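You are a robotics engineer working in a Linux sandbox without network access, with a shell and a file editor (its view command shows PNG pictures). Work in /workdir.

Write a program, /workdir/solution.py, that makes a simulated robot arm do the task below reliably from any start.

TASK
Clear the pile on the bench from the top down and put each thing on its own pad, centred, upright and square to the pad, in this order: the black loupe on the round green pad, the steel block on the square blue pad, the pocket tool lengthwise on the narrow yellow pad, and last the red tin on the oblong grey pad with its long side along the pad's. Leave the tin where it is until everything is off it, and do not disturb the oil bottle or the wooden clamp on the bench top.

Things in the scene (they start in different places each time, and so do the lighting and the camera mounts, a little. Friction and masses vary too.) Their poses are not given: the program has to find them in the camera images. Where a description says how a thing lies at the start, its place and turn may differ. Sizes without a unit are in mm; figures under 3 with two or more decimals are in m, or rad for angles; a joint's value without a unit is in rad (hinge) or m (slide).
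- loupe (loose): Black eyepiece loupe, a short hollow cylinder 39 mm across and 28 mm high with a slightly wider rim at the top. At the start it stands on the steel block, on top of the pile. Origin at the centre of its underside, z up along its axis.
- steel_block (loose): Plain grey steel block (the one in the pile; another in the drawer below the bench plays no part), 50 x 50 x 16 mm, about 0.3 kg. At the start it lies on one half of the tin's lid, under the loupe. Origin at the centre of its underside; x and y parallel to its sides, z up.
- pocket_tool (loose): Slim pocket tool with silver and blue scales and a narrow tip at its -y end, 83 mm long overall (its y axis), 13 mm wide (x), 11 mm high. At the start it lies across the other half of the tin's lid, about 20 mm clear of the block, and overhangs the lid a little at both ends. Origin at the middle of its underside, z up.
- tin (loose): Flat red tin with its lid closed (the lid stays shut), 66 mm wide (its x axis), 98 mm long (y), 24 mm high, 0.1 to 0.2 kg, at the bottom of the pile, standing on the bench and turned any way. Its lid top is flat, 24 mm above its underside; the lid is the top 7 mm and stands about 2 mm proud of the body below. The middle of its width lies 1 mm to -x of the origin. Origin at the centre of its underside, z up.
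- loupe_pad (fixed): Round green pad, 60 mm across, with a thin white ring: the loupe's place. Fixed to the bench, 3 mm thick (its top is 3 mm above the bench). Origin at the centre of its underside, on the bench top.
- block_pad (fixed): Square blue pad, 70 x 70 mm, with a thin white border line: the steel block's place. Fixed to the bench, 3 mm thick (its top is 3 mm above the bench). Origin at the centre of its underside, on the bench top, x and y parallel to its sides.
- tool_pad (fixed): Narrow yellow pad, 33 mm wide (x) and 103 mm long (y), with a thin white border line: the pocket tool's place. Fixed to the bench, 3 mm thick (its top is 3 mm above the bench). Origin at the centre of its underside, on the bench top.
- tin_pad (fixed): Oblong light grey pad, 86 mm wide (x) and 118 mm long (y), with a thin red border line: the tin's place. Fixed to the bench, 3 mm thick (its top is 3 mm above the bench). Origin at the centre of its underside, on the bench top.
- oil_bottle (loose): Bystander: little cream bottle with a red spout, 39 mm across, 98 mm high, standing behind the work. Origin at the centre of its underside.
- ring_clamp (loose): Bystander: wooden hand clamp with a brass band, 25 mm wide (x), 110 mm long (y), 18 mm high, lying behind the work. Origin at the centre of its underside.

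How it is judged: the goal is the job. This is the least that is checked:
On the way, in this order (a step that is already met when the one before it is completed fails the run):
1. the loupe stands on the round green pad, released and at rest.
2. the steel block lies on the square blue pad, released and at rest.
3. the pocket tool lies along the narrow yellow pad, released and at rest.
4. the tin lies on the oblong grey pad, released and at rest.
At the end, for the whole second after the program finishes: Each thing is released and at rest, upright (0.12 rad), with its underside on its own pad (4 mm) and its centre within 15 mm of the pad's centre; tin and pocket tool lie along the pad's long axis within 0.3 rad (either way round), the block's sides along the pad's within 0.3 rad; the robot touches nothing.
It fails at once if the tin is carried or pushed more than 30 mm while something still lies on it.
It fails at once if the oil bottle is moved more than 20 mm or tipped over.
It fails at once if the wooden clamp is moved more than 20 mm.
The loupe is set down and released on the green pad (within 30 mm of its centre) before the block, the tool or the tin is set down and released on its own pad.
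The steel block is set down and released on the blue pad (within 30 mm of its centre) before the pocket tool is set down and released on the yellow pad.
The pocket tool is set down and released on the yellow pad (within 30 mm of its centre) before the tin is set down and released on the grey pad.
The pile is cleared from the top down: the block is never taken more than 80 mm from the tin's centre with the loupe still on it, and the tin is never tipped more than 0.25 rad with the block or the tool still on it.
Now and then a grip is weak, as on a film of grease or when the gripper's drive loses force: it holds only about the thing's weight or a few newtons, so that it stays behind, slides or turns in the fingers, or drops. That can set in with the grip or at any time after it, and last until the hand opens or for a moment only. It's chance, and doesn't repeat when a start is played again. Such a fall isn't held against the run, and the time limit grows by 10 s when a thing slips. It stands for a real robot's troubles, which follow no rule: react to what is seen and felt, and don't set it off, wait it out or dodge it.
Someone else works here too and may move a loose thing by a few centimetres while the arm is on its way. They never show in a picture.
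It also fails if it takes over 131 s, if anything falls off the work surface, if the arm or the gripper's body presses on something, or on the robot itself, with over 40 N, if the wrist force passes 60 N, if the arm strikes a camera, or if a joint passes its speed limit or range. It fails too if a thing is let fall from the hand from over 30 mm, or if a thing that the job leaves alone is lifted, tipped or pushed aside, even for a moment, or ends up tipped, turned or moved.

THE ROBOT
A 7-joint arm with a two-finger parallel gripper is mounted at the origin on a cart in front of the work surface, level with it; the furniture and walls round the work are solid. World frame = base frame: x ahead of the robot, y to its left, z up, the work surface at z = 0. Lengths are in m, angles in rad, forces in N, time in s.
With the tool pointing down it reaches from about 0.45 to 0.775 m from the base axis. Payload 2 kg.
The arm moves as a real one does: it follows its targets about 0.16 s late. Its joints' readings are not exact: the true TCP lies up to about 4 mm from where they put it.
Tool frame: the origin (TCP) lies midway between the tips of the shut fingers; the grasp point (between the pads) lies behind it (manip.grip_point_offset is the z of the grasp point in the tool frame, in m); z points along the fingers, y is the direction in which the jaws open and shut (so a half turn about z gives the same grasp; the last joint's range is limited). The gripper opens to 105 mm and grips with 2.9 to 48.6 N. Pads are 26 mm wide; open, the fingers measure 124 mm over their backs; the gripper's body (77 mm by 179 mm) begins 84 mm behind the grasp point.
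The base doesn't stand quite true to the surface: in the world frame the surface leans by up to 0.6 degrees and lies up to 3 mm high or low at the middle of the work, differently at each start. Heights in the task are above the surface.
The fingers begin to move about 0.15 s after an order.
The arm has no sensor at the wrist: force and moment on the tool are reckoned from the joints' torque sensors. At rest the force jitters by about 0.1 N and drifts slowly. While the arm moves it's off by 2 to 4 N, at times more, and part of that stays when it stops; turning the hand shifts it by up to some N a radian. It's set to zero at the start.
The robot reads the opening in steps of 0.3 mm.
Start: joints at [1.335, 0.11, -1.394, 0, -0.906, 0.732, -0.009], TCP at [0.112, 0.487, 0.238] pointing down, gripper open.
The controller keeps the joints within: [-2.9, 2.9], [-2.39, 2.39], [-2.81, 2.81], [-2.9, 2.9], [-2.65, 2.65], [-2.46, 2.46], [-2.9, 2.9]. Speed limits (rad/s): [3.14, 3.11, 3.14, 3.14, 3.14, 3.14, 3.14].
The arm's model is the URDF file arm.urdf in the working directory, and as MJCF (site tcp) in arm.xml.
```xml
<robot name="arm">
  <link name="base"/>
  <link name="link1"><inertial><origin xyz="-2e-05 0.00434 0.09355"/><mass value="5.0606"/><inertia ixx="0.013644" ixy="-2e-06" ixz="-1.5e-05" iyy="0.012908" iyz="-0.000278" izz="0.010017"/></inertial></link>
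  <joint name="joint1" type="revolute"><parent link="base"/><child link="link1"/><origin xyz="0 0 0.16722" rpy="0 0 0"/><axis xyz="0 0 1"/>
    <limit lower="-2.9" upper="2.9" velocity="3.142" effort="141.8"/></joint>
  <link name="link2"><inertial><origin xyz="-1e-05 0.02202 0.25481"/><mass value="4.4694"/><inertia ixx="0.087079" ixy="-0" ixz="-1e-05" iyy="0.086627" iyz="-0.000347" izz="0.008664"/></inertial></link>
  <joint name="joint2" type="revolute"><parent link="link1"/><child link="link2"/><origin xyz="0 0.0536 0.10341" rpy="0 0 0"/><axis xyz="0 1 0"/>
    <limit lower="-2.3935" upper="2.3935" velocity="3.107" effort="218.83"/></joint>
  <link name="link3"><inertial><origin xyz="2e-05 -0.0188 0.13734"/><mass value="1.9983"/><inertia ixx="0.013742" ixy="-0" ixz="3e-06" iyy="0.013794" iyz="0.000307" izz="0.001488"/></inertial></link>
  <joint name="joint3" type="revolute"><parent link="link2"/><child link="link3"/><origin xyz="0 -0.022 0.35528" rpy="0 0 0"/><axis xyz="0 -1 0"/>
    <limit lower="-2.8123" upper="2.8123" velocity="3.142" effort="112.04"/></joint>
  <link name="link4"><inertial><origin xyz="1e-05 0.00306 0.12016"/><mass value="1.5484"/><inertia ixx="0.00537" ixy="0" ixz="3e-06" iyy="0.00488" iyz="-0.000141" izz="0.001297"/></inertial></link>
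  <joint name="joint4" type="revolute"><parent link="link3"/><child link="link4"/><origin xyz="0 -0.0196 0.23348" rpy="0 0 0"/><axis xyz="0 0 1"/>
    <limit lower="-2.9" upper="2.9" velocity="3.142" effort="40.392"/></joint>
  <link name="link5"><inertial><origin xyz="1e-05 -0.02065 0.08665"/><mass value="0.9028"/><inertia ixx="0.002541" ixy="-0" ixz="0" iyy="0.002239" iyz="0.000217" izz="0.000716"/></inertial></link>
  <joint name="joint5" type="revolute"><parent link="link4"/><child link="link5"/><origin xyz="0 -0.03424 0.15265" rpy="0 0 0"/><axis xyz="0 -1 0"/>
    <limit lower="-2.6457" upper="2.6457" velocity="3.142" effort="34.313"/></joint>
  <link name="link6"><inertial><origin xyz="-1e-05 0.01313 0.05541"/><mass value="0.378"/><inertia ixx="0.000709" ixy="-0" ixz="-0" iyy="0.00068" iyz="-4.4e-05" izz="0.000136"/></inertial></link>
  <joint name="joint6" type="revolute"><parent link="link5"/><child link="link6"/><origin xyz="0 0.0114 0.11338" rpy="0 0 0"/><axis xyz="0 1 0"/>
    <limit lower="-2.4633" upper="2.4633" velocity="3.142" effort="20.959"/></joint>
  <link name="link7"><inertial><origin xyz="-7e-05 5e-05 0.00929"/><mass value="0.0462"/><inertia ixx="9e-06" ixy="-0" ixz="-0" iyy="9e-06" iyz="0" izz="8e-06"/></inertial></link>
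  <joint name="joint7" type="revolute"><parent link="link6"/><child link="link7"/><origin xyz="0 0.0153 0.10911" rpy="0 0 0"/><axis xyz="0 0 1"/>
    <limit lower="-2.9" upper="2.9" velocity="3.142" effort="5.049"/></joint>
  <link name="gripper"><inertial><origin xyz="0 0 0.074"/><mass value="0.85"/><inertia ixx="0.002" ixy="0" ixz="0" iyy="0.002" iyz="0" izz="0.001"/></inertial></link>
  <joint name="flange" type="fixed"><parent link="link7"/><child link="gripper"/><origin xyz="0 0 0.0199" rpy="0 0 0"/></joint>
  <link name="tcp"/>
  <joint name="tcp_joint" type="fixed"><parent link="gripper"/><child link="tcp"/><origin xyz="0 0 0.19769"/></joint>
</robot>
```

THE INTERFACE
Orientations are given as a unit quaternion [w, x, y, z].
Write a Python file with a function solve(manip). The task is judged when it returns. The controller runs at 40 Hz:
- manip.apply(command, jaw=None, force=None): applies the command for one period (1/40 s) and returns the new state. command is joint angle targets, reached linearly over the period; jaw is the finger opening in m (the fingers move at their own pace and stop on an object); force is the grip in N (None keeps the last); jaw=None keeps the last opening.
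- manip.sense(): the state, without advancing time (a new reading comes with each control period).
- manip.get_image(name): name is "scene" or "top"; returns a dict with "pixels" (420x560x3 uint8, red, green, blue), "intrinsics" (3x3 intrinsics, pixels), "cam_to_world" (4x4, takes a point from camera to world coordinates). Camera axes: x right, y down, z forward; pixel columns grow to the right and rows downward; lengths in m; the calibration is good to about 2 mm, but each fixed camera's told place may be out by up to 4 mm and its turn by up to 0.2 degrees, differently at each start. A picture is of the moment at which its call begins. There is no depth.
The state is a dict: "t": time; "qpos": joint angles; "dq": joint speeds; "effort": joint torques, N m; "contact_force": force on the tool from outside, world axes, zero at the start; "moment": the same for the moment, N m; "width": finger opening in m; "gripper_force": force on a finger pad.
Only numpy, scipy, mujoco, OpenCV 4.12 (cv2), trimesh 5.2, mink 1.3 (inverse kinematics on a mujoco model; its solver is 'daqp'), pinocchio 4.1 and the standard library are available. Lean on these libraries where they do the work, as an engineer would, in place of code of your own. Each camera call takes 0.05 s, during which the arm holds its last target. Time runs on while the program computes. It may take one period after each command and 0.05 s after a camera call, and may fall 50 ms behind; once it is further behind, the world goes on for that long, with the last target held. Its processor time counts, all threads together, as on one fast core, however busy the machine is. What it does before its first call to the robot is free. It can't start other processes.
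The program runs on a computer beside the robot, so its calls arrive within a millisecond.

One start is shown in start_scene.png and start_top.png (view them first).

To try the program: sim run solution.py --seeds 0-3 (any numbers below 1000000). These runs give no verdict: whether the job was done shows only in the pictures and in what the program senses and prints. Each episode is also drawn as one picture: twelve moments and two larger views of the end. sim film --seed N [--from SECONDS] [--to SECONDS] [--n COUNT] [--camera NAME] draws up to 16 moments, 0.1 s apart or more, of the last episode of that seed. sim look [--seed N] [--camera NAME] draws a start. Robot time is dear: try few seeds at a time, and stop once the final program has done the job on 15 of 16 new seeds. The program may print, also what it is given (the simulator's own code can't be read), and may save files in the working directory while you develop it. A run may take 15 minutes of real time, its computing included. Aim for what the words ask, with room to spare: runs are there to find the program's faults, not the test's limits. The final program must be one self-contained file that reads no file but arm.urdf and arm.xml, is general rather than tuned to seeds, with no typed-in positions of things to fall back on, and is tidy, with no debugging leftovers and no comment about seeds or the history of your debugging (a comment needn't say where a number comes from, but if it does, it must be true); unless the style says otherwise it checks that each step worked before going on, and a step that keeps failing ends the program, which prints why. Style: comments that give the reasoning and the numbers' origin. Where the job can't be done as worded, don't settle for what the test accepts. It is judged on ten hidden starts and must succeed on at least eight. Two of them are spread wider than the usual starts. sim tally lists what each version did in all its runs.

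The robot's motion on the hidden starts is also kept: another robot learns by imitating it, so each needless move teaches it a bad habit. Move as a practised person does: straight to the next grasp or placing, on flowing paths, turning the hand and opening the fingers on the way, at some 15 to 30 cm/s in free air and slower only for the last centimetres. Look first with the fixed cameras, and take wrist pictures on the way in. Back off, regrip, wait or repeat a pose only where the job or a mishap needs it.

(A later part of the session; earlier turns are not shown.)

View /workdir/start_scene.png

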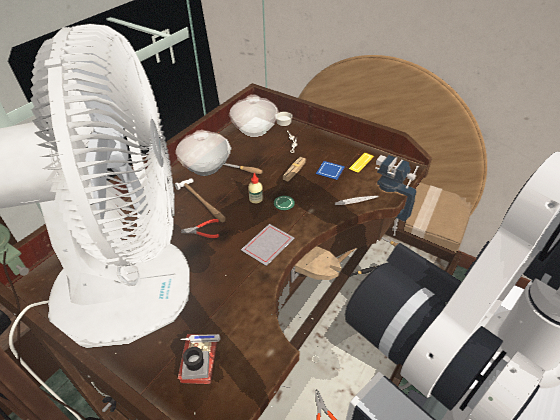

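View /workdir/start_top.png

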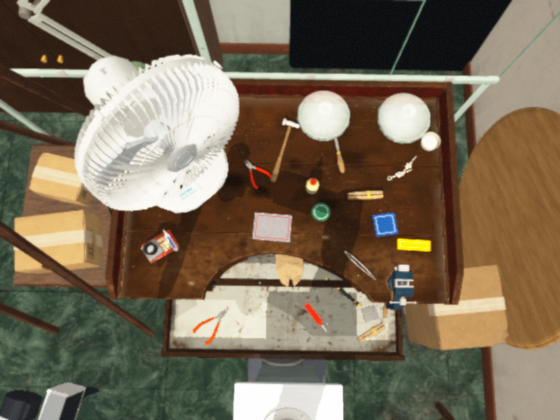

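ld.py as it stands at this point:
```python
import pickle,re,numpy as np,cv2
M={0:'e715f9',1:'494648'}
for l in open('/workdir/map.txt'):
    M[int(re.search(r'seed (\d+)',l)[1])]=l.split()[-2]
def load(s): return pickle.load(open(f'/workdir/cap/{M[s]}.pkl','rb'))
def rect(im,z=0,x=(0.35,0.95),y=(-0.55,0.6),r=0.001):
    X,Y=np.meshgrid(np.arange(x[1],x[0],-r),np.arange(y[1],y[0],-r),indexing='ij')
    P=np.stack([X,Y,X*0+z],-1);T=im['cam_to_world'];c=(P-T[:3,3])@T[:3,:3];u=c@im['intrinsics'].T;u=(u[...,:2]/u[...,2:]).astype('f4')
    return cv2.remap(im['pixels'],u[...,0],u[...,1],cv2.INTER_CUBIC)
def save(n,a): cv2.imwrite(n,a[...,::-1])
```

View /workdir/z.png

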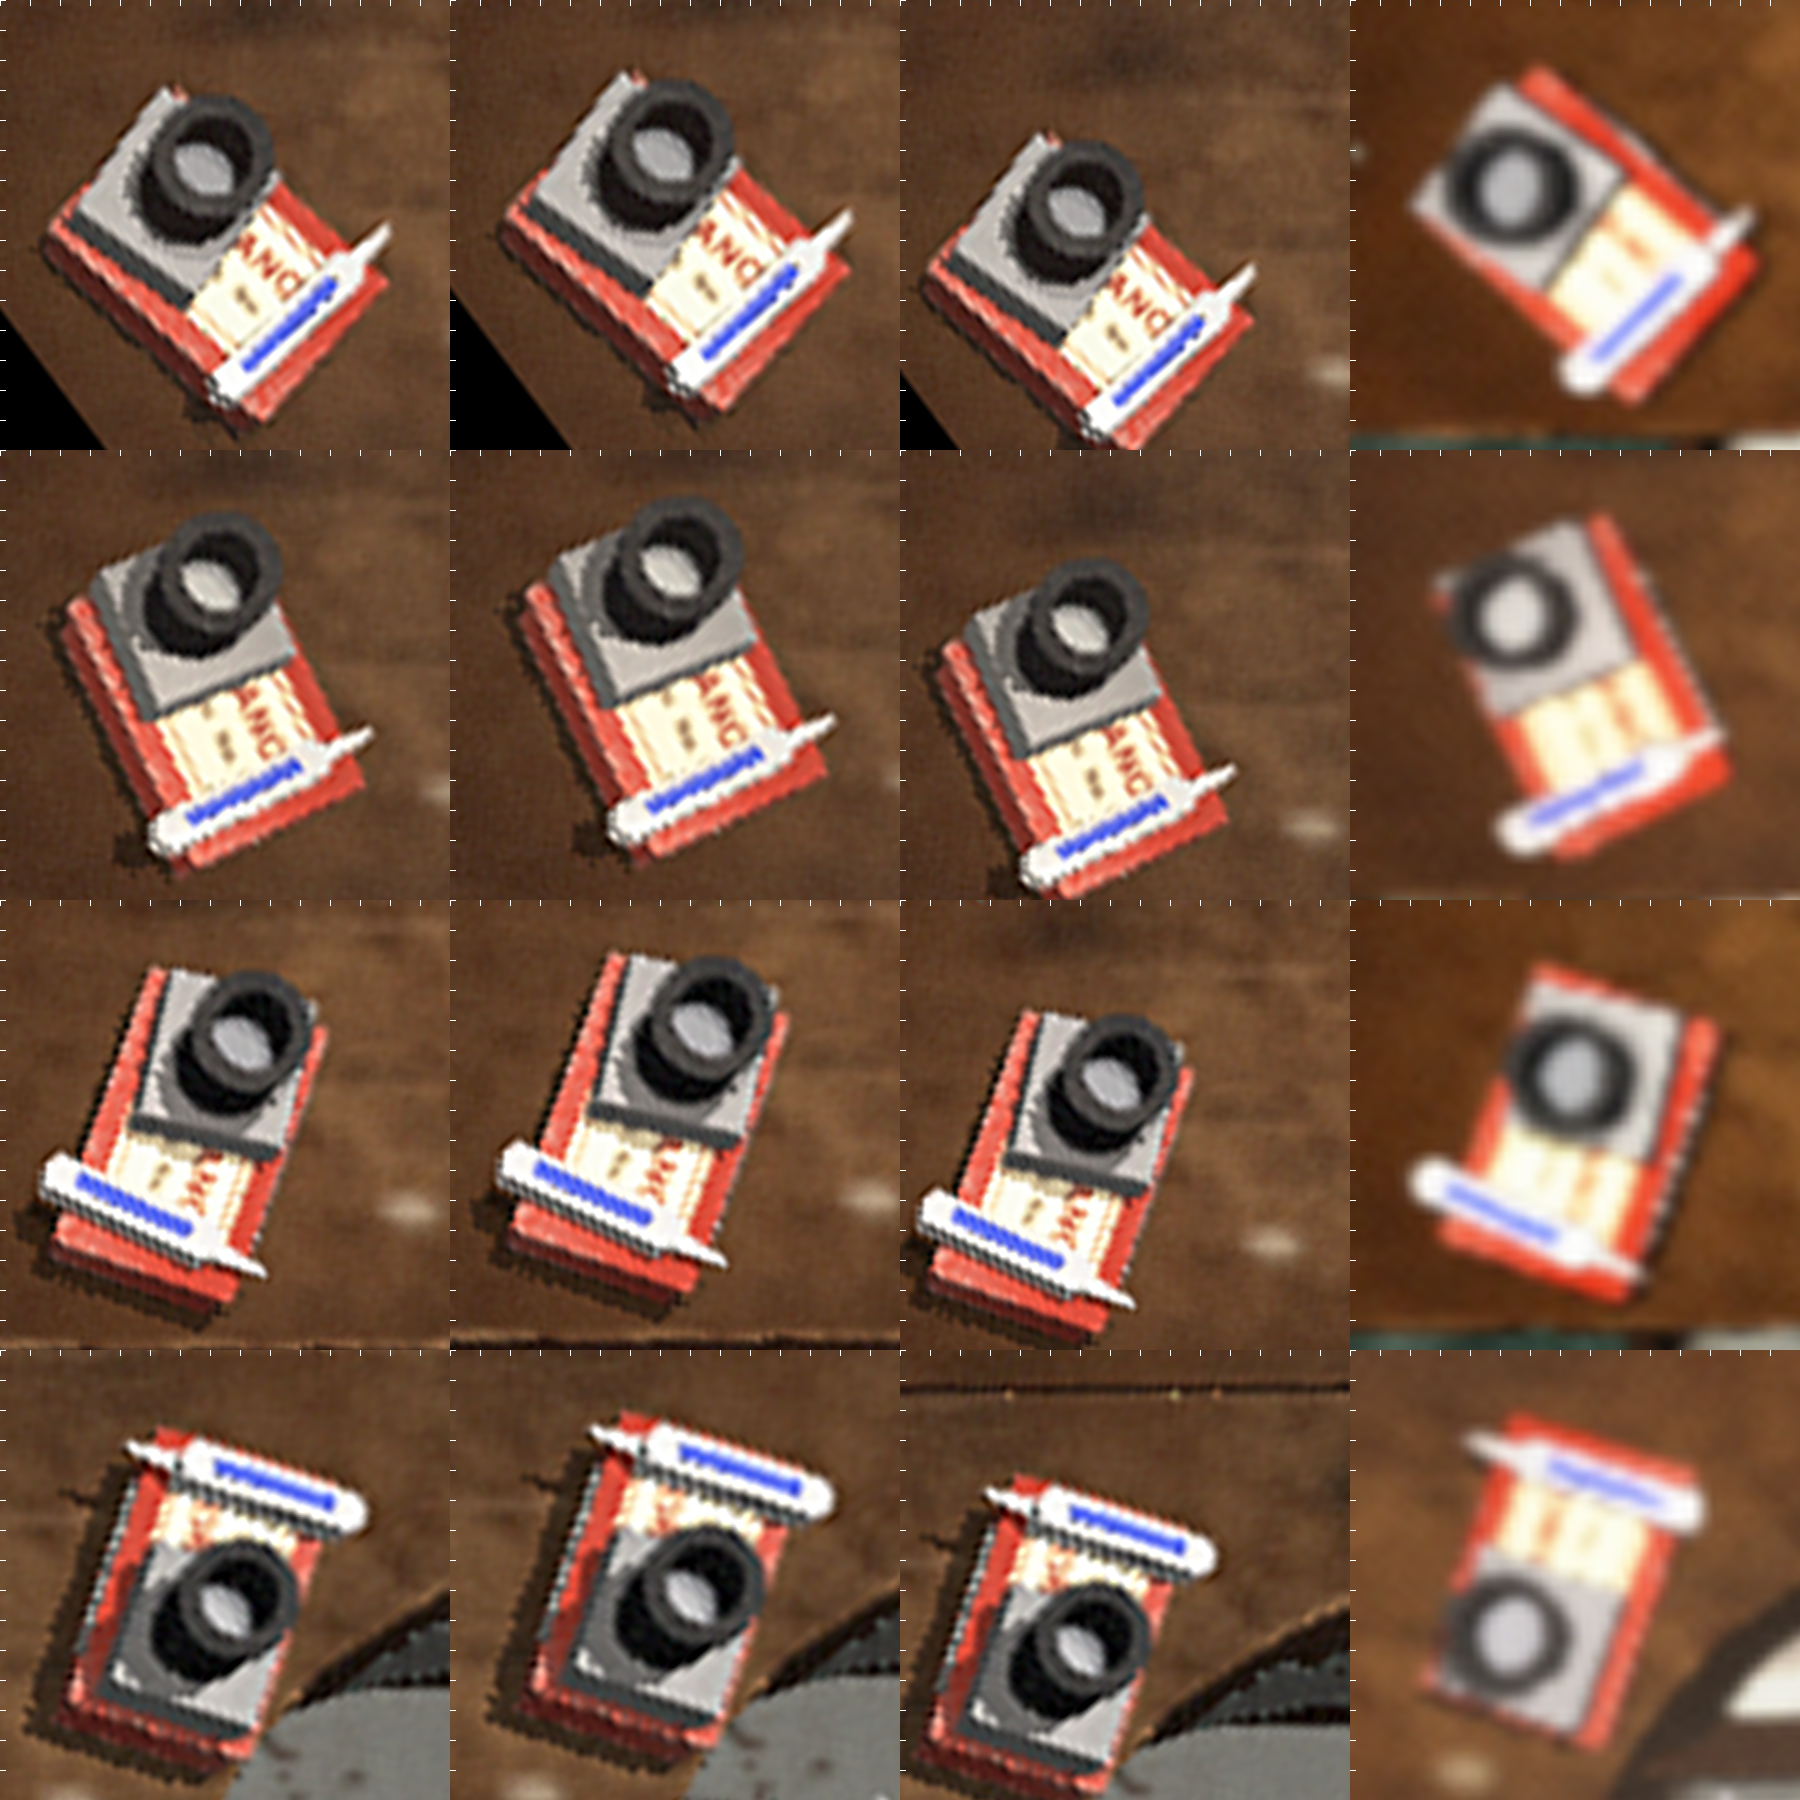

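```bash
cd /workdir; cat > p1.py <<'E'
"""Clear the pile on the jeweller's bench, top down, each thing onto its own pad.

Seeing:  point models of the things are matched against colour maps of both fixed cameras.
         Matching runs in slices between control periods, so the arm keeps moving meanwhile.
Moving:  low arcs over the bench, smoothed so that lift, travel and descent flow together.
Feeling: the bench's height is only known to some millimetres, so things are set down by touch.

Poses on the bench are (x, y, yaw); hand poses are (x, y, z, yaw) of the TCP, with the fingers
pointing down and yaw the direction in which the jaws open. Heights are above the bench.
"""
import time
from collections import deque, namedtuple

import cv2
import mink
import mujoco
import numpy as np
from scipy.optimize import least_squares
from scipy.spatial.transform import Rotation

cv2.setNumThreads(1)  # all threads' time is charged, so more of them gain nothing

MM = 0.001
PERIOD = 1 / 40

# An upright box: centre, turn, half sides, a radius added all round, and the height of its top.
Box = namedtuple("Box", "x y yaw hx hy radius top")

# The built-in furniture, measured in the two cameras' pictures (the vice's height by touch).
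BENCH = np.array([(0.39, 0.53), (0.39, 0.26), (0.45, 0.245), (0.50, 0.19), (0.535, 0.09),
                  (0.53, 0.0), (0.50, -0.10), (0.45, -0.19), (0.39, -0.25), (0.39, -0.49),
                  (0.90, -0.49), (0.90, 0.21), (0.76, 0.22), (0.665, 0.33), (0.665, 0.53)])
FURNITURE = [
    Box(0.435, -0.331, 0, 0.049, 0.031, 0, 0.088),   # vice
    Box(0.491, -0.333, 0, 0.010, 0.016, 0, 0.085),   # its anvil
    Box(0.74, -0.52, 0, 0.35, 0.03, 0, 0.062),       # the bench's side walls
    Box(0.74, 0.56, 0, 0.35, 0.03, 0, 0.062),
    Box(0.80, 0.35, 0, 0, 0, 0.135, 0.04),           # foot of the fan
]
# The fan's head overhangs the bench at wrist height: the front of the hull of its silhouettes.
FAN_HEAD = np.array([(0.83, 0.14), (0.72, 0.22), (0.625, 0.30), (0.60, 0.38), (0.625, 0.46),
                     (1.0, 0.46)])


class Stop(Exception):
    """The job can't go on; the message says why."""


def wrap(angle, period):
    return (angle + period / 2) % period - period / 2


def turned(xy, yaw):
    """Vectors xy (..., 2) turned by yaw; the two broadcast."""
    c, s = np.cos(yaw), np.sin(yaw)
    return np.stack([c * xy[..., 0] - s * xy[..., 1], s * xy[..., 0] + c * xy[..., 1]], -1)


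def gap(a, b):
    """Distance between two boxes' footprints along the best separating axis (<0: overlap)."""
    c, s = np.abs(np.cos(a.yaw - b.yaw)), np.abs(np.sin(a.yaw - b.yaw))
    dx, dy = b.x - a.x, b.y - a.y
    best = np.hypot(dx, dy) - np.hypot(a.hx, a.hy) - np.hypot(b.hx, b.hy)
    for p, q in ((a, b), (b, a)):
        along = np.abs(dx * np.cos(p.yaw) + dy * np.sin(p.yaw)) - p.hx - c * q.hx - s * q.hy
        across = np.abs(dy * np.cos(p.yaw) - dx * np.sin(p.yaw)) - p.hy - s * q.hx - c * q.hy
        best = np.maximum(best, np.maximum(along, across))
    return best - a.radius - b.radius


def depth_in(polygon, xy):
    """How far each of the points xy (..., 2) lies inside the polygon (<0: outside)."""
    outline = (polygon / MM).astype(np.float32)
    depths = [cv2.pointPolygonTest(outline, p, True) for p in (xy / MM).reshape(-1, 2).tolist()]
    return np.reshape(depths, xy.shape[:-1]) * MM


def grid(xs, ys):
    return np.stack(np.meshgrid(xs, ys), -1).reshape(-1, 2)


def finish(job):
    """Run a sliced computation (a generator) to its end and return its result."""
    try:
        while True:
            next(job)
    except StopIteration as end:
        return end.value


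# ------------------------------------------------------------------------------------ things

def ramp(value, zero, one):
    return np.clip((value - zero) * (1 / (one - zero)), 0, 1)


# Soft colour classes, with limits read off the pictures. v is the brightest channel; rg, gb and
# rb are channel differences over v, which shadows hardly change. The bench has rb of 0.4 to 0.7.
COLOURS = {
    "black": lambda v, rg, gb, rb: ramp(v, 120, 80) * ramp(abs(rb), 0.36, 0.2),
    "steel": lambda v, rg, gb, rb: ramp(v, 245, 225) * ramp(v, 35, 55) * ramp(abs(rb), 0.24, 0.1),
    "pale": lambda v, rg, gb, rb: ramp(v, 90, 130) * ramp(abs(rb), 0.32, 0.14),
    "silver": lambda v, rg, gb, rb: ramp(v, 100, 150) * ramp(rb, 0.22, 0.06),
    "stripe": lambda v, rg, gb, rb: ramp(v, 70, 110) * ramp(gb, -0.06, -0.3),
    "red": lambda v, rg, gb, rb: ramp(v, 55, 90) * ramp(rg - gb, 0.2, 0.42),
    "cream": lambda v, rg, gb, rb: ramp(v, 100, 150) * ramp(gb, 0.03, 0.1) * ramp(rg, 0.3, 0.15),
    "wood": lambda v, rg, gb, rb: ramp(v, 110, 160) * ramp(gb, 0.1, 0.18) * ramp(rg, 0.4, 0.3),
    "green": lambda v, rg, gb, rb: ramp(v, 60, 90) * ramp(rg, 0.05, -0.2) * ramp(gb, -0.05, 0.05),
    "blue": lambda v, rg, gb, rb: ramp(v, 90, 130) * ramp(gb, 0.0, -0.15),
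    "yellow": lambda v, rg, gb, rb: ramp(v, 120, 170) * ramp(gb, 0.3, 0.5),
}

# Points on a thing where a colour is expected (weight > 0) or must be absent (weight < 0).
# Points with normals lie on the silhouette: at the foot on the camera's side, else at height z.
Layer = namedtuple("Layer", "colour weight xy z normals", defaults=[None])


def circle(*radii):
    """Points and outward normals of circles; radii in mm."""
    angles = np.linspace(0, 2 * np.pi, 20, endpoint=False)
    normals = np.c_[np.cos(angles), np.sin(angles)]
    return np.vstack([r * MM * normals for r in radii]), np.vstack([normals] * len(radii))


def border(width, length, *offsets):
    """Points and outward normals of a rectangle's sides, moved outward by offsets; in mm."""
    points, normals = [], []
    for offset in offsets:
        for normal in np.array([(1, 0), (-1, 0), (0, 1), (0, -1)]):
            out, side = (width, length) if normal[0] else (length, width)
            for t in np.linspace(-1, 1, max(2, round(side / 11))) * (side / 2 - 4):
                points.append(normal * (out / 2 + offset) + normal[::-1] * t)
                normals.append(normal)
    return np.array(points) * MM, np.array(normals)


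def patch(xs, ys):
    return grid(xs, ys) * MM


class Thing:
    """A model of something on the bench, and where it is believed to be."""

    def __init__(self, name, size, symmetry, layers):
        self.name = name
        self.width, self.length, self.height = np.array(size) * MM
        self.symmetry = symmetry  # the turn that leaves it looking the same; 0 if it is round
        self.layers = layers
        self.pose = None
        self.level = 0.0          # height of its underside

    @property
    def top(self):
        return self.level + self.height

    def box(self, pose=None):
        x, y, yaw = self.pose if pose is None else pose
        if not self.symmetry:
            return Box(x, y, yaw, 0, 0, self.width / 2, self.top)
        return Box(x, y, yaw, self.width / 2, self.length / 2, 0, self.top)

    def corners(self, margin):
        """Points whose hull contains the thing."""
        if self.symmetry:
            xy = grid([-1, 1], [-1, 1]) * (np.array([self.width, self.length]) / 2 + margin)
        else:
            xy = circle((self.width / 2 + margin) / MM)[0]
        xy = self.pose[:2] + turned(xy, self.pose[2])
        return np.vstack([np.c_[xy, np.full(len(xy), z)] for z in (self.level, self.top)])


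class Load(Thing):
    """A thing to be moved, its pad, and how it is held: across its width, at its balance."""

    def __init__(self, name, size, symmetry, layers, pad, tip_height, force, balance=0.0):
        super().__init__(name, size, symmetry, layers)
        self.pad = pad
        self.tip_height = tip_height  # of the fingertips above its underside
        self.force = force
        self.balance = balance        # y of its centre of mass
        self.checked = False          # seen in a picture since the hand last left it
        self.tries = 0

    def misplacement(self):
        """Its distance from the pad's centre, and its turn against the pad."""
        offset = self.pose - self.pad.pose
        turn = abs(wrap(offset[2], self.pad.symmetry)) if self.symmetry else 0.0
        return np.hypot(*offset[:2]), turn

    def placed(self):
        # Two thirds of the 15 mm and 0.3 rad allowed; the rest covers the error of measuring.
        distance, turn = self.misplacement()
        return distance < 10 * MM and turn < 0.2


def outlined(colour, weight, shape, height):
    return Layer(colour, weight, shape[0], height * MM, shape[1])


def make_pad(name, colour, width, length, symmetry):
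    if symmetry:
        inside, outside = border(width, length, -2, -12), border(width, length, 2, 5)
    else:
        inside, outside = circle(width / 2 - 2, width / 4), circle(width / 2 + 2, width / 2 + 5)
    return Thing(name, (width, length, 3), symmetry,
                 [Layer(colour, 1, inside[0], 3 * MM), Layer(colour, -1, outside[0], 3 * MM)])


def make_loads():
    """The things to move, in order. Sizes are the task's; markings are read off the pictures."""
    loupe = Load("loupe", (39, 39, 28), 0, [
        Layer("black", 0.6, circle(15, 17.5)[0], 28 * MM),
        outlined("black", 0.4, circle(17), 28),
        outlined("black", -0.8, circle(22, 25), 28),
        Layer("black", -0.2, patch([-3, 0, 3], [-3, 0, 3]), 14 * MM),  # the bore
    ], make_pad("green pad", "green", 60, 60, 0), tip_height=9 * MM, force=15)
    # The fingertips aim at half the block's height: an error of height either way then
    # neither misses the block nor catches the wider tin under it.
    block = Load("steel block", (50, 50, 16), np.pi / 2, [
        Layer("steel", 0.5, border(50, 50, -3, -12)[0], 16 * MM),
        outlined("steel", 0.5, border(50, 50, -2), 16),
        outlined("steel", -1, border(50, 50, 2, 4), 16),
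    ], make_pad("blue pad", "blue", 70, 70, np.pi / 2), tip_height=7.5 * MM, force=30)
    # The tool's body runs from y = -22 to 41.5 mm, so its balance lies off the origin.
    tool = Load("pocket tool", (13, 83, 11), 2 * np.pi, [
        Layer("stripe", 0.5, patch([-1, 1], np.linspace(-10, 28, 8)), 11 * MM),
        Layer("silver", 0.3, patch([-3, 0, 3], [-19, -15, 34, 38]), 10 * MM),
        Layer("silver", 0.2, patch([0], [-25, -29, -33, -37]), 7 * MM),
        Layer("stripe", -0.5, patch([-7, 7], np.linspace(-10, 28, 8)), 11 * MM),
        Layer("silver", -0.5, np.r_[patch([-3, 0, 3], [-47, 47]), patch([-8, 8], [-30, -34, -38]),
                                    patch([-11, 11], [34, 38])], 7 * MM),
    ], make_pad("yellow pad", "yellow", 33, 103, np.pi), tip_height=1.5 * MM, force=20,
        balance=7 * MM)
    tin = Load("tin", (66, 98, 24), np.pi, [
        Layer("red", 0.5, border(64, 98, -3, -6)[0], 24 * MM),
        outlined("red", 0.25, border(64, 96, -3), 24),
        Layer("cream", 0.25, patch([-17, -6, 6, 17], np.linspace(-30, 30, 6)), 24 * MM),
        outlined("red", -1, border(64, 96, 3, 6), 24),
    ], make_pad("grey pad", "pale", 86, 118, np.pi), tip_height=9 * MM, force=25)
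    return [loupe, block, tool, tin]


def make_bystanders():
    bottle = Thing("oil bottle", (39, 39, 98), 0, [
        Layer("red", 0.4, circle(3)[0], 80 * MM),
        outlined("cream", 0.6, circle(14), 55),
        outlined("cream", -1, circle(24, 28), 62),
    ])
    clamp = Thing("wooden clamp", (25, 110, 18), np.pi, [
        Layer("wood", 1, patch([-7, 7], np.linspace(-50, 50, 12)), 18 * MM),
        outlined("wood", -1, border(25, 110, 3, 6), 18),
    ])
    return [bottle, clamp]


# ------------------------------------------------------------------------------------ seeing

Match = namedtuple("Match", "pose level score seen")


class View:
    """One picture, its colour maps, and which pixels the arm leaves free."""

    def __init__(self, pixels, projection, arm_parts):
        self.pixels = pixels
        self.projection = projection
        self.eye = -np.linalg.solve(projection[:, :3], projection[:, 3])
        self.free = self.without(arm_parts, np.ones(pixels.shape[:2], np.float32))
        self.features = None
        self.maps = {}

    def project(self, points):
        h = points @ self.projection[:, :3].T + self.projection[:, 3]
        return h[..., :2] / np.maximum(h[..., 2:], 0.02)

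    def without(self, parts, mask):
        """The mask with the hulls of some sets of points in space blanked out."""
        for points in parts:
            hull = cv2.convexHull(np.round(self.project(points)).astype(np.int32))
            cv2.fillConvexPoly(mask, hull, 0)
        return mask

    def colour(self, name):
        if self.features is None:
            r, g, b = (c.astype(np.float32) for c in cv2.split(self.pixels))
            v = np.maximum(np.maximum(r, g), b)
            scale = 1 / (v + 8)  # the 8 keeps noise from giving black a hue
            self.features = v, (r - g) * scale, (g - b) * scale, (r - b) * scale
        if name not in self.maps:
            self.maps[name] = COLOURS[name](*self.features)
        return self.maps[name]


class Matcher:
    """Scores poses of one thing in some views: 1 is a perfect match, 0 is bare bench."""

    def __init__(self, thing, views, covers=()):
        self.thing = thing
        self.sources = []
        for view in views:
            free = view.without([c.corners(2 * MM) for c in covers], view.free.copy())
            maps = {name: cv2.merge([view.colour(name) * free, free])
                    for name in {layer.colour for layer in thing.layers}}
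            self.sources.append((view, maps))

    def scores(self, centres, yaws, level):
        """The score and the share in view for each centre (rows) and yaw (columns)."""
        score = seen = 0
        for layer in self.thing.layers:
            xy = turned(layer.xy, yaws[:, None])
            sums = 0
            for view, maps in self.sources:
                z = np.full(xy.shape[:2], layer.z)
                if layer.normals is not None:
                    to_eye = view.eye[:2] - centres.mean(0)
                    z[turned(layer.normals, yaws[:, None]) @ to_eye > 0] = 0
                matrix, shift = view.projection[:, :3], view.projection[:, 3]
                a = (matrix[:, :2] @ centres.T + shift[:, None]).astype(np.float32)
                b = (matrix @ np.c_[xy.reshape(-1, 2), z.ravel() + level].T).astype(np.float32)
                u, v, w = a[:, :, None] + b[:, None, :]
                samples = cv2.remap(maps[layer.colour], u / w, v / w, cv2.INTER_LINEAR)
                sums = sums + cv2.reduce(samples.reshape(-1, len(layer.xy), 2), 1, cv2.REDUCE_AVG)
            found, visible = sums.reshape(len(centres), len(yaws), 2).transpose(2, 0, 1)
            # The 0.05 keeps a few stray visible points from speaking for a hidden layer.
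            score = score + layer.weight * found / (visible + 0.05)
            seen = seen + max(layer.weight, 0) * visible
        return score, seen

    def refine(self, pose, level):
        """Climb to the nearest best pose, in steps of 1.5 mm and 0.035 rad."""
        steps = np.arange(-2, 3)
        shifts = grid(steps, steps) * 1.5 * MM
        turns = steps * 0.035 if self.thing.symmetry else np.zeros(1)
        for _ in range(4):
            score, seen = self.scores(pose[:2] + shifts, pose[2] + turns, level)
            weights = np.exp((score - score.max()) / 0.015)  # averages over a flat peak
            weights /= weights.sum()
            step = np.r_[weights.sum(1) @ shifts, weights.sum(0) @ turns]
            pose = pose + step
            if np.abs(step[:2]).max() < 1.2 * MM and abs(step[2]) < 0.03:
                break
        return Match(pose, level, score.max(), (weights * seen).sum())

    def search(self, centres, level):
        """The best match with its centre among the given ones, turned any way (sliced)."""
        # Most of the bench lacks the thing's main colour and needs no closer look.
        main = self.thing.layers[0]
        reach = np.abs(main.xy).max() + 3 * MM
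        amount = 0
        for view, maps in self.sources:
            pixels = view.project(np.c_[centres, np.full(len(centres), level + main.z)])
            span = view.project(np.r_[centres[0] + (0, reach), level]) \
                - view.project(np.r_[centres[0], level])
            mean = cv2.blur(maps[main.colour][..., 0], (int(2 * np.hypot(*span)) + 1,) * 2)
            amount = amount + cv2.remap(mean, pixels[None].astype(np.float32), None,
                                        cv2.INTER_LINEAR)[0]
            yield
        keep = np.argsort(-amount)[:max(1, min(1500, np.count_nonzero(amount > 0.01)))]
        centres = centres[np.sort(keep)]
        yaws = np.arange(0, self.thing.symmetry or 0.1, np.pi / 18)
        rows = []
        for chunk in np.array_split(centres, 1 + len(centres) * len(yaws) // 1500):
            rows.append(self.scores(chunk, yaws, level)[0])
            yield
        score = np.vstack(rows)
        matches = []
        for k in np.argsort(-score.max(0))[:4]:
            matches.append(self.refine(np.r_[centres[score[:, k].argmax()], yaws[k]], level))
            yield
        return max(matches, key=lambda match: match.score)


def around(xy, radius):
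    """Centres to search near a point, 4 mm apart."""
    offsets = grid(*[np.arange(-radius, radius + MM, 4 * MM)] * 2)
    return xy[:2] + offsets[np.hypot(*offsets.T) <= radius]


def whole_bench():
    centres = grid(np.arange(0.39, 0.87, 4 * MM), np.arange(-0.49, 0.53, 4 * MM))
    return centres[depth_in(BENCH, centres) > 0]
E
cat > t1.py <<'E'
from ld import *
from p1 import *
import sys
WB=whole_bench();tiles=[]
def draw(img,v,t,off,k,col):
    c=t.corners(0);c=c[len(c)//2:]
    cv2.polylines(img,[cv2.convexHull(((v.project(c)-off+.5)*k).astype('i4'))],True,col)
for s in range(24):
    d=load(s);V=[]
    t0=time.process_time()
    for c in('top','scene'):
        im=d[c][0];V.append(View(im['pixels'],im['intrinsics']@np.linalg.inv(im['cam_to_world'])[:3],[]))
    L=make_loads();B=make_bystanders();out=[];pos={}
    lo,bl,to,ti=L
    for i,v in enumerate(V):
      o=[]
      for t in [l.pad for l in L]+B+[ti,lo,bl,to]:
        t.level={lo:.04,bl:.024,to:.024}.get(t,0)
        C=around(t.pose,.016) if i else WB if t not in(lo,bl,to) else around(ti.pose,.05)
        m=finish(Matcher(t,[v],[lo] if t is bl else [lo,bl,to] if t is ti and i else []).search(C,t.level))
        o.append('%.2f'%m.score+(' (%3.0f %3.0f %3.0f)'%(*((m.pose-t.pose)[:2]*1e3),np.degrees(wrap((m.pose-t.pose)[2],t.symmetry or 1))) if i else ' '*14));t.pose=m.pose
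      print(s,' '.join(o),'%.2f'%(time.process_time()-t0))
      p=v.project(np.r_[ti.pose[:2],.02]).astype(int);r=(26,39)[i];k=(234//(2*r)*1.0 if 0 else 234/(2*r))
      a=cv2.resize(cv2.copyMakeBorder(v.pixels,50,50,50,50,0)[p[1]+50-r:p[1]+50+r,p[0]+50-r:p[0]+50+r],(234,234),interpolation=cv2.INTER_CUBIC)
      for t in L: draw(a,v,t,p-r,k,(0,255,0))
      tiles.append(a)
save('z.png',np.vstack([np.hstack(tiles[i:i+8]) for i in range(0,48,8)]))
E
python t1.py
```

View /workdir/z.png

```text
0 0.84               0.72               0.55               0.75               0.76               0.95               0.47               0.72               0.63               0.72               0.38
0 0.11 ( -3 -16   0) 0.85 ( -8  -1  -0) 0.83 ( -8  -1  -1) 0.77 ( -8   2  -0) 0.69 (-12   7   0) 0.83 (-10   1  -1) 0.71 ( -7  -6  -3) 0.75 ( -5  -1   0) 0.81 ( -5  -2  -1) 0.91 ( -7  -3  -1) 0.48
1 0.84               0.79               0.64               0.83               0.69               0.91               0.47               0.69               0.30               0.67               0.24
1 0.86 (  4  -0   0) 0.85 (  3   0   1) 0.84 (  3  -1  -1) 0.92 (  4  -3   0) 0.81 ( -5   2   0) 0.94 (  1   4  -1) 0.50 (  4   0   0) 0.54 (  3  -1   0) 0.69 (  4  -2  -3) 0.43 ( -2   1 -172) 0.30
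2 0.87               0.88               0.63               0.78               0.66               0.95               0.44               0.64               0.46               0.63               0.22
2 0.92 ( -6   5   0) 0.80 ( -8  14  -1) 0.77 ( -7  13  -1) 0.88 ( -7   6   0) 0.55 (-11  10   0) 0.85 (-10  12  -0) 0.66 ( -5   5  -2) 0.61 ( -7  10   0) 0.76 ( -7   8  -1) 0.84 ( -8   8  -1) 0.28
3 0.81               0.75               0.63               0.70               0.74               0.94               0.48               0.64               0.48               0.79               0.23
3 0.91 (  1   5   0) 0.94 (  1   5  -0) 0.78 (  2   5  -1) 0.82 (  2   5  -0) 0.75 ( -2   4   0) 0.87 (  2   4  -1) 0.51 (  3   4   2) 0.53 (  2   2   0) 0.67 (  2   4  -2) 0.46 (  3   6   2) 0.29
4 0.79               0.73               0.59               0.75               0.68               0.95               0.42               0.60               0.55               0.73               0.27
4 0.82 (  9  -6   0) 0.79 (  8  -5   1) 0.90 (  3  -2   2) 0.86 (  5  -3   1) 0.78 (  0   0   0) 0.90 (  7  -4   1) 0.47 ( -0  12   8) 0.59 (  9  -5   0) 0.72 (  8  -4   1) 0.78 (  9  -3   1) 0.32
5 0.77               0.75               0.75               0.77               0.65               0.95               0.48               0.59               0.45               0.69               0.23
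5 0.85 (  6   2   0) 0.82 (  6   1   0) 0.81 (  5   3  -0) 0.61 (  6   2   1) 0.63 ( -3   5   0) 0.90 (  4   2  -1) 0.64 (  6  -1  -1) 0.59 (  6   2   0) 0.70 (  6  -1  -8) 0.87 (  4   1  -0) 0.29
6 0.80               0.78               0.61               0.67               0.67               0.95               0.47               0.65               0.57               0.76               0.31
6 0.93 (  4  -0   0) 0.85 (  4  -0   0) 0.86 (  4  -1   1) 0.78 (  4  -1   0) 0.79 ( -2   1   0) 0.80 (  2   0  -1) 0.61 (  1   4  -5) 0.60 (  5  -4   0) 0.67 (  1  -2  -3) 0.81 (  4  -1  -1) 0.40
7 0.83               0.71               0.64               0.71               0.67               0.95               0.47               0.71               0.61               0.78               0.24
7 0.88 ( -6   4   0) 0.81 ( -7   5   1) 0.87 ( -4  -0  -1) 0.84 ( -5   0  -2) 0.63 (-13   3   0) 0.87 ( -8   5  -1) 0.78 ( -1  -4  -2) 0.92 ( -2   1   0) 0.88 ( -2  -1  -1) 0.92 ( -2  -0   0) 0.30
8 0.81               0.76               0.71               0.74               0.68               0.95               0.48               0.61               0.28               0.69               0.23
8 0.88 (  5   1   0) 0.92 (  5   0   1) 0.80 (  6  -0   0) 0.75 (  7  -1   1) 0.78 (  1   1   0) 0.93 (  5  -0  -0) 0.52 (  8   0  -3) 0.58 (  7  -3   0) 0.57 (  7  -2   2) 0.80 (  5  -1   0) 0.29
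9 0.81               0.71               0.62               0.78               0.68               0.95               0.49               0.66               0.58               0.67               0.23
9 0.85 ( -8   4   0) 0.92 ( -8   2  -1) 0.82 ( -7   2  -0) 0.93 ( -9   3   0) 0.68 (-16   7   0) 0.85 ( -9   6   0) 0.69 ( -9  -1  -2) 0.56 ( -6   3   0) 0.70 ( -6   2   2) 0.81 ( -8   4  -1) 0.30
10 0.85               0.76               0.61               0.73               0.71               0.94               0.49               0.63               0.51               0.71               0.33
10 0.90 (  0  -1   0) 0.82 ( -0  -0   2) 0.82 ( -1   1  -0) 0.83 (  0  -0   0) 0.77 ( -3   3   0) 0.89 ( -1   1   0) 0.78 (  3  -4  -1) 0.86 (  2   0   0) 0.84 (  1  -2   1) 0.93 (  1  -2   0) 0.42
11 0.85               0.83               0.67               0.77               0.69               0.95               0.44               0.69               0.40               0.74               0.33
11 0.94 (  0   4   0) 0.85 (  1   3  -0) 0.81 (  1   3  -0) 0.85 (  1   4   1) 0.76 ( -3   4   0) 0.83 (  1   2  -0) 0.53 ( -3   9   5) 0.54 (  4   1   0) 0.62 (  1  -1  -5) 0.55 (-15   3 177) 0.42
12 0.82               0.77               0.62               0.73               0.61               0.94               0.45               0.57               0.61               0.73               0.33
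12 0.81 (  1  -7   0) 0.83 (  1  -6  -0) 0.86 ( -1  -3  -0) 0.92 ( -1  -4   0) 0.63 (-14   8   0) 0.84 (  3  -9   0) 0.58 ( -1  -2   0) 0.64 (  3  -5   0) 0.80 (  3  -7   1) 0.81 (  2  -4   1) 0.42
13 0.78               0.79               0.59               0.67               0.74               0.95               0.48               0.62               0.63               0.74               0.32
13 0.85 ( -4  -1   0) 0.82 ( -4  -0   0) 0.84 ( -4  -1  -0) 0.92 ( -4  -1  -0) 0.64 ( -9   2   0) 0.84 ( -4   0   0) 0.63 ( -4  -2  -1) 0.75 ( -0   1   0) 0.82 ( -2  -2   0) 0.90 ( -3   0   1) 0.41
14 0.87               0.66               0.60               0.77               0.76               0.94               0.48               0.64               0.52               0.69               0.24
14 0.91 (  2   0   0) 0.54 (  2   1  -0) 0.75 (  3  -1  -0) 0.83 (  3  -1  -1) 0.78 (  2  -1   0) 0.87 (  1  -0  -0) 0.69 (  2  -3  -2) 0.74 (  5   1   0) 0.84 (  3  -0  -0) 0.92 (  3  -0  -2) 0.30
15 0.81               0.82               0.75               0.64               0.61               0.95               0.46               0.54               0.51               0.69               0.22
15 0.92 ( -3  -2   0) 0.83 ( -7   5  -1) 0.83 ( -5   2   0) 0.78 ( -2  -2  -0) 0.69 (-13   4   0) 0.84 ( -8   5  -1) 0.65 ( -6  -1  -0) 0.63 ( -2  -0   0) 0.73 ( -4  -2  -6) 0.85 ( -5   2  -1) 0.28
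16 0.83               0.67               0.56               0.68               0.64               0.94               0.40               0.70               0.55               0.72               0.21
16 0.82 (  2   8   0) 0.81 (  1   8   1) 0.83 (  3   8   0) 0.86 (  2   7   0) 0.71 ( -5   8   0) 0.87 ( -0   6  -0) 0.68 (  3   3   3) 0.81 (  4   8   0) 0.82 (  4   6  -0) 0.93 (  3   6  -1) 0.27
17 0.87               0.86               0.63               0.77               0.67               0.95               0.50               0.43               0.22               0.60               0.21
17 0.86 (  7   2   0) 0.81 (  7   3   0) 0.87 (  7   0  -0) 0.90 (  6  -0  -0) 0.80 (  1   4   0) 0.92 (  6   2  -0) 0.61 ( -4  11  -0) 0.56 ( 10  -0   0) 0.68 (  8  -1  -3) 0.73 (  7   1   0) 0.26
18 0.83               0.83               0.54               0.77               0.73               0.95               0.48               0.58               0.40               0.65               0.22
18 0.88 ( -2  -4   0) 0.83 ( -3  -3  -0) 0.92 ( -1  -3  -1) 0.78 ( -2  -4  -1) 0.75 ( -4  -8   0) 0.86 ( -3  -5  -1) 0.55 ( -8  -6   2) 0.75 (  0  -3   0) 0.74 (  0  -4   5) 0.86 ( -2  -3   0) 0.28
19 0.81               0.78               0.60               0.81               0.72               0.94               0.46               0.66               0.58               0.71               0.22
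19 0.91 ( -4  -4   0) 0.95 ( -4  -5   2) 0.83 ( -4  -4  -1) 0.75 ( -4  -4   0) 0.77 ( -7  -3   0) 0.89 ( -5  -5  -0) 0.60 ( -2   1   1) 0.67 ( -2  -5   0) 0.73 ( -3  -5  -1) 0.83 ( -4  -3   1) 0.28
20 0.84               0.80               0.58               0.72               0.77               0.94               0.47               0.63               0.51               0.68               0.22
20 0.80 ( -0  -2   0) 0.72 (  1  -2  -1) 0.83 (  0   0  -2) 0.73 (  0   3  -0) 0.78 (  1  -1   0) 0.86 (  1  -2   1) 0.63 (  3  -3  -4) 0.50 (  2  -4   0) 0.75 (  1  -3   1) 0.80 ( -0  -1  -1) 0.28
21 0.79               0.73               0.59               0.68               0.64               0.94               0.42               0.59               0.60               0.73               0.22
21 0.81 (  1  -8   0) 0.78 (  1  -6  -0) 0.83 (  0  -5  -0) 0.79 (  1  -5   0) 0.61 ( -7  -3   0) 0.84 ( -0  -6   0) 0.42 ( -2  -6  -1) 0.67 (  2  -6   0) 0.80 (  1  -7   1) 0.88 (  0  -5   1) 0.28
22 0.81               0.78               0.61               0.76               0.74               0.95               0.46               0.65               0.47               0.67               0.22
22 0.90 ( -8   6   0) 0.84 ( -8   8  -1) 0.88 ( -8   7  -0) 0.94 ( -6   4   0) 0.73 (-12   9   0) 0.89 ( -9   9  -0) 0.52 ( -5   6   5) 0.54 ( -4   7   0) 0.64 ( -5   5   2) 0.71 ( -7   8  -2) 0.28
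23 0.80               0.76               0.58               0.79               0.68               0.94               0.44               0.67               0.46               0.58               0.22
23 0.91 ( -4   3   0) 0.90 ( -3   2  -1) 0.75 ( -2   1   2) 0.80 ( -3   2  -1) 0.71 ( -3   2   0) 0.92 ( -2   1  -0) 0.62 (  1   0  -2) 0.60 ( -0  -2   0) 0.66 ( -0  -1   1) 0.68 ( -2   1  -0) 0.28
```

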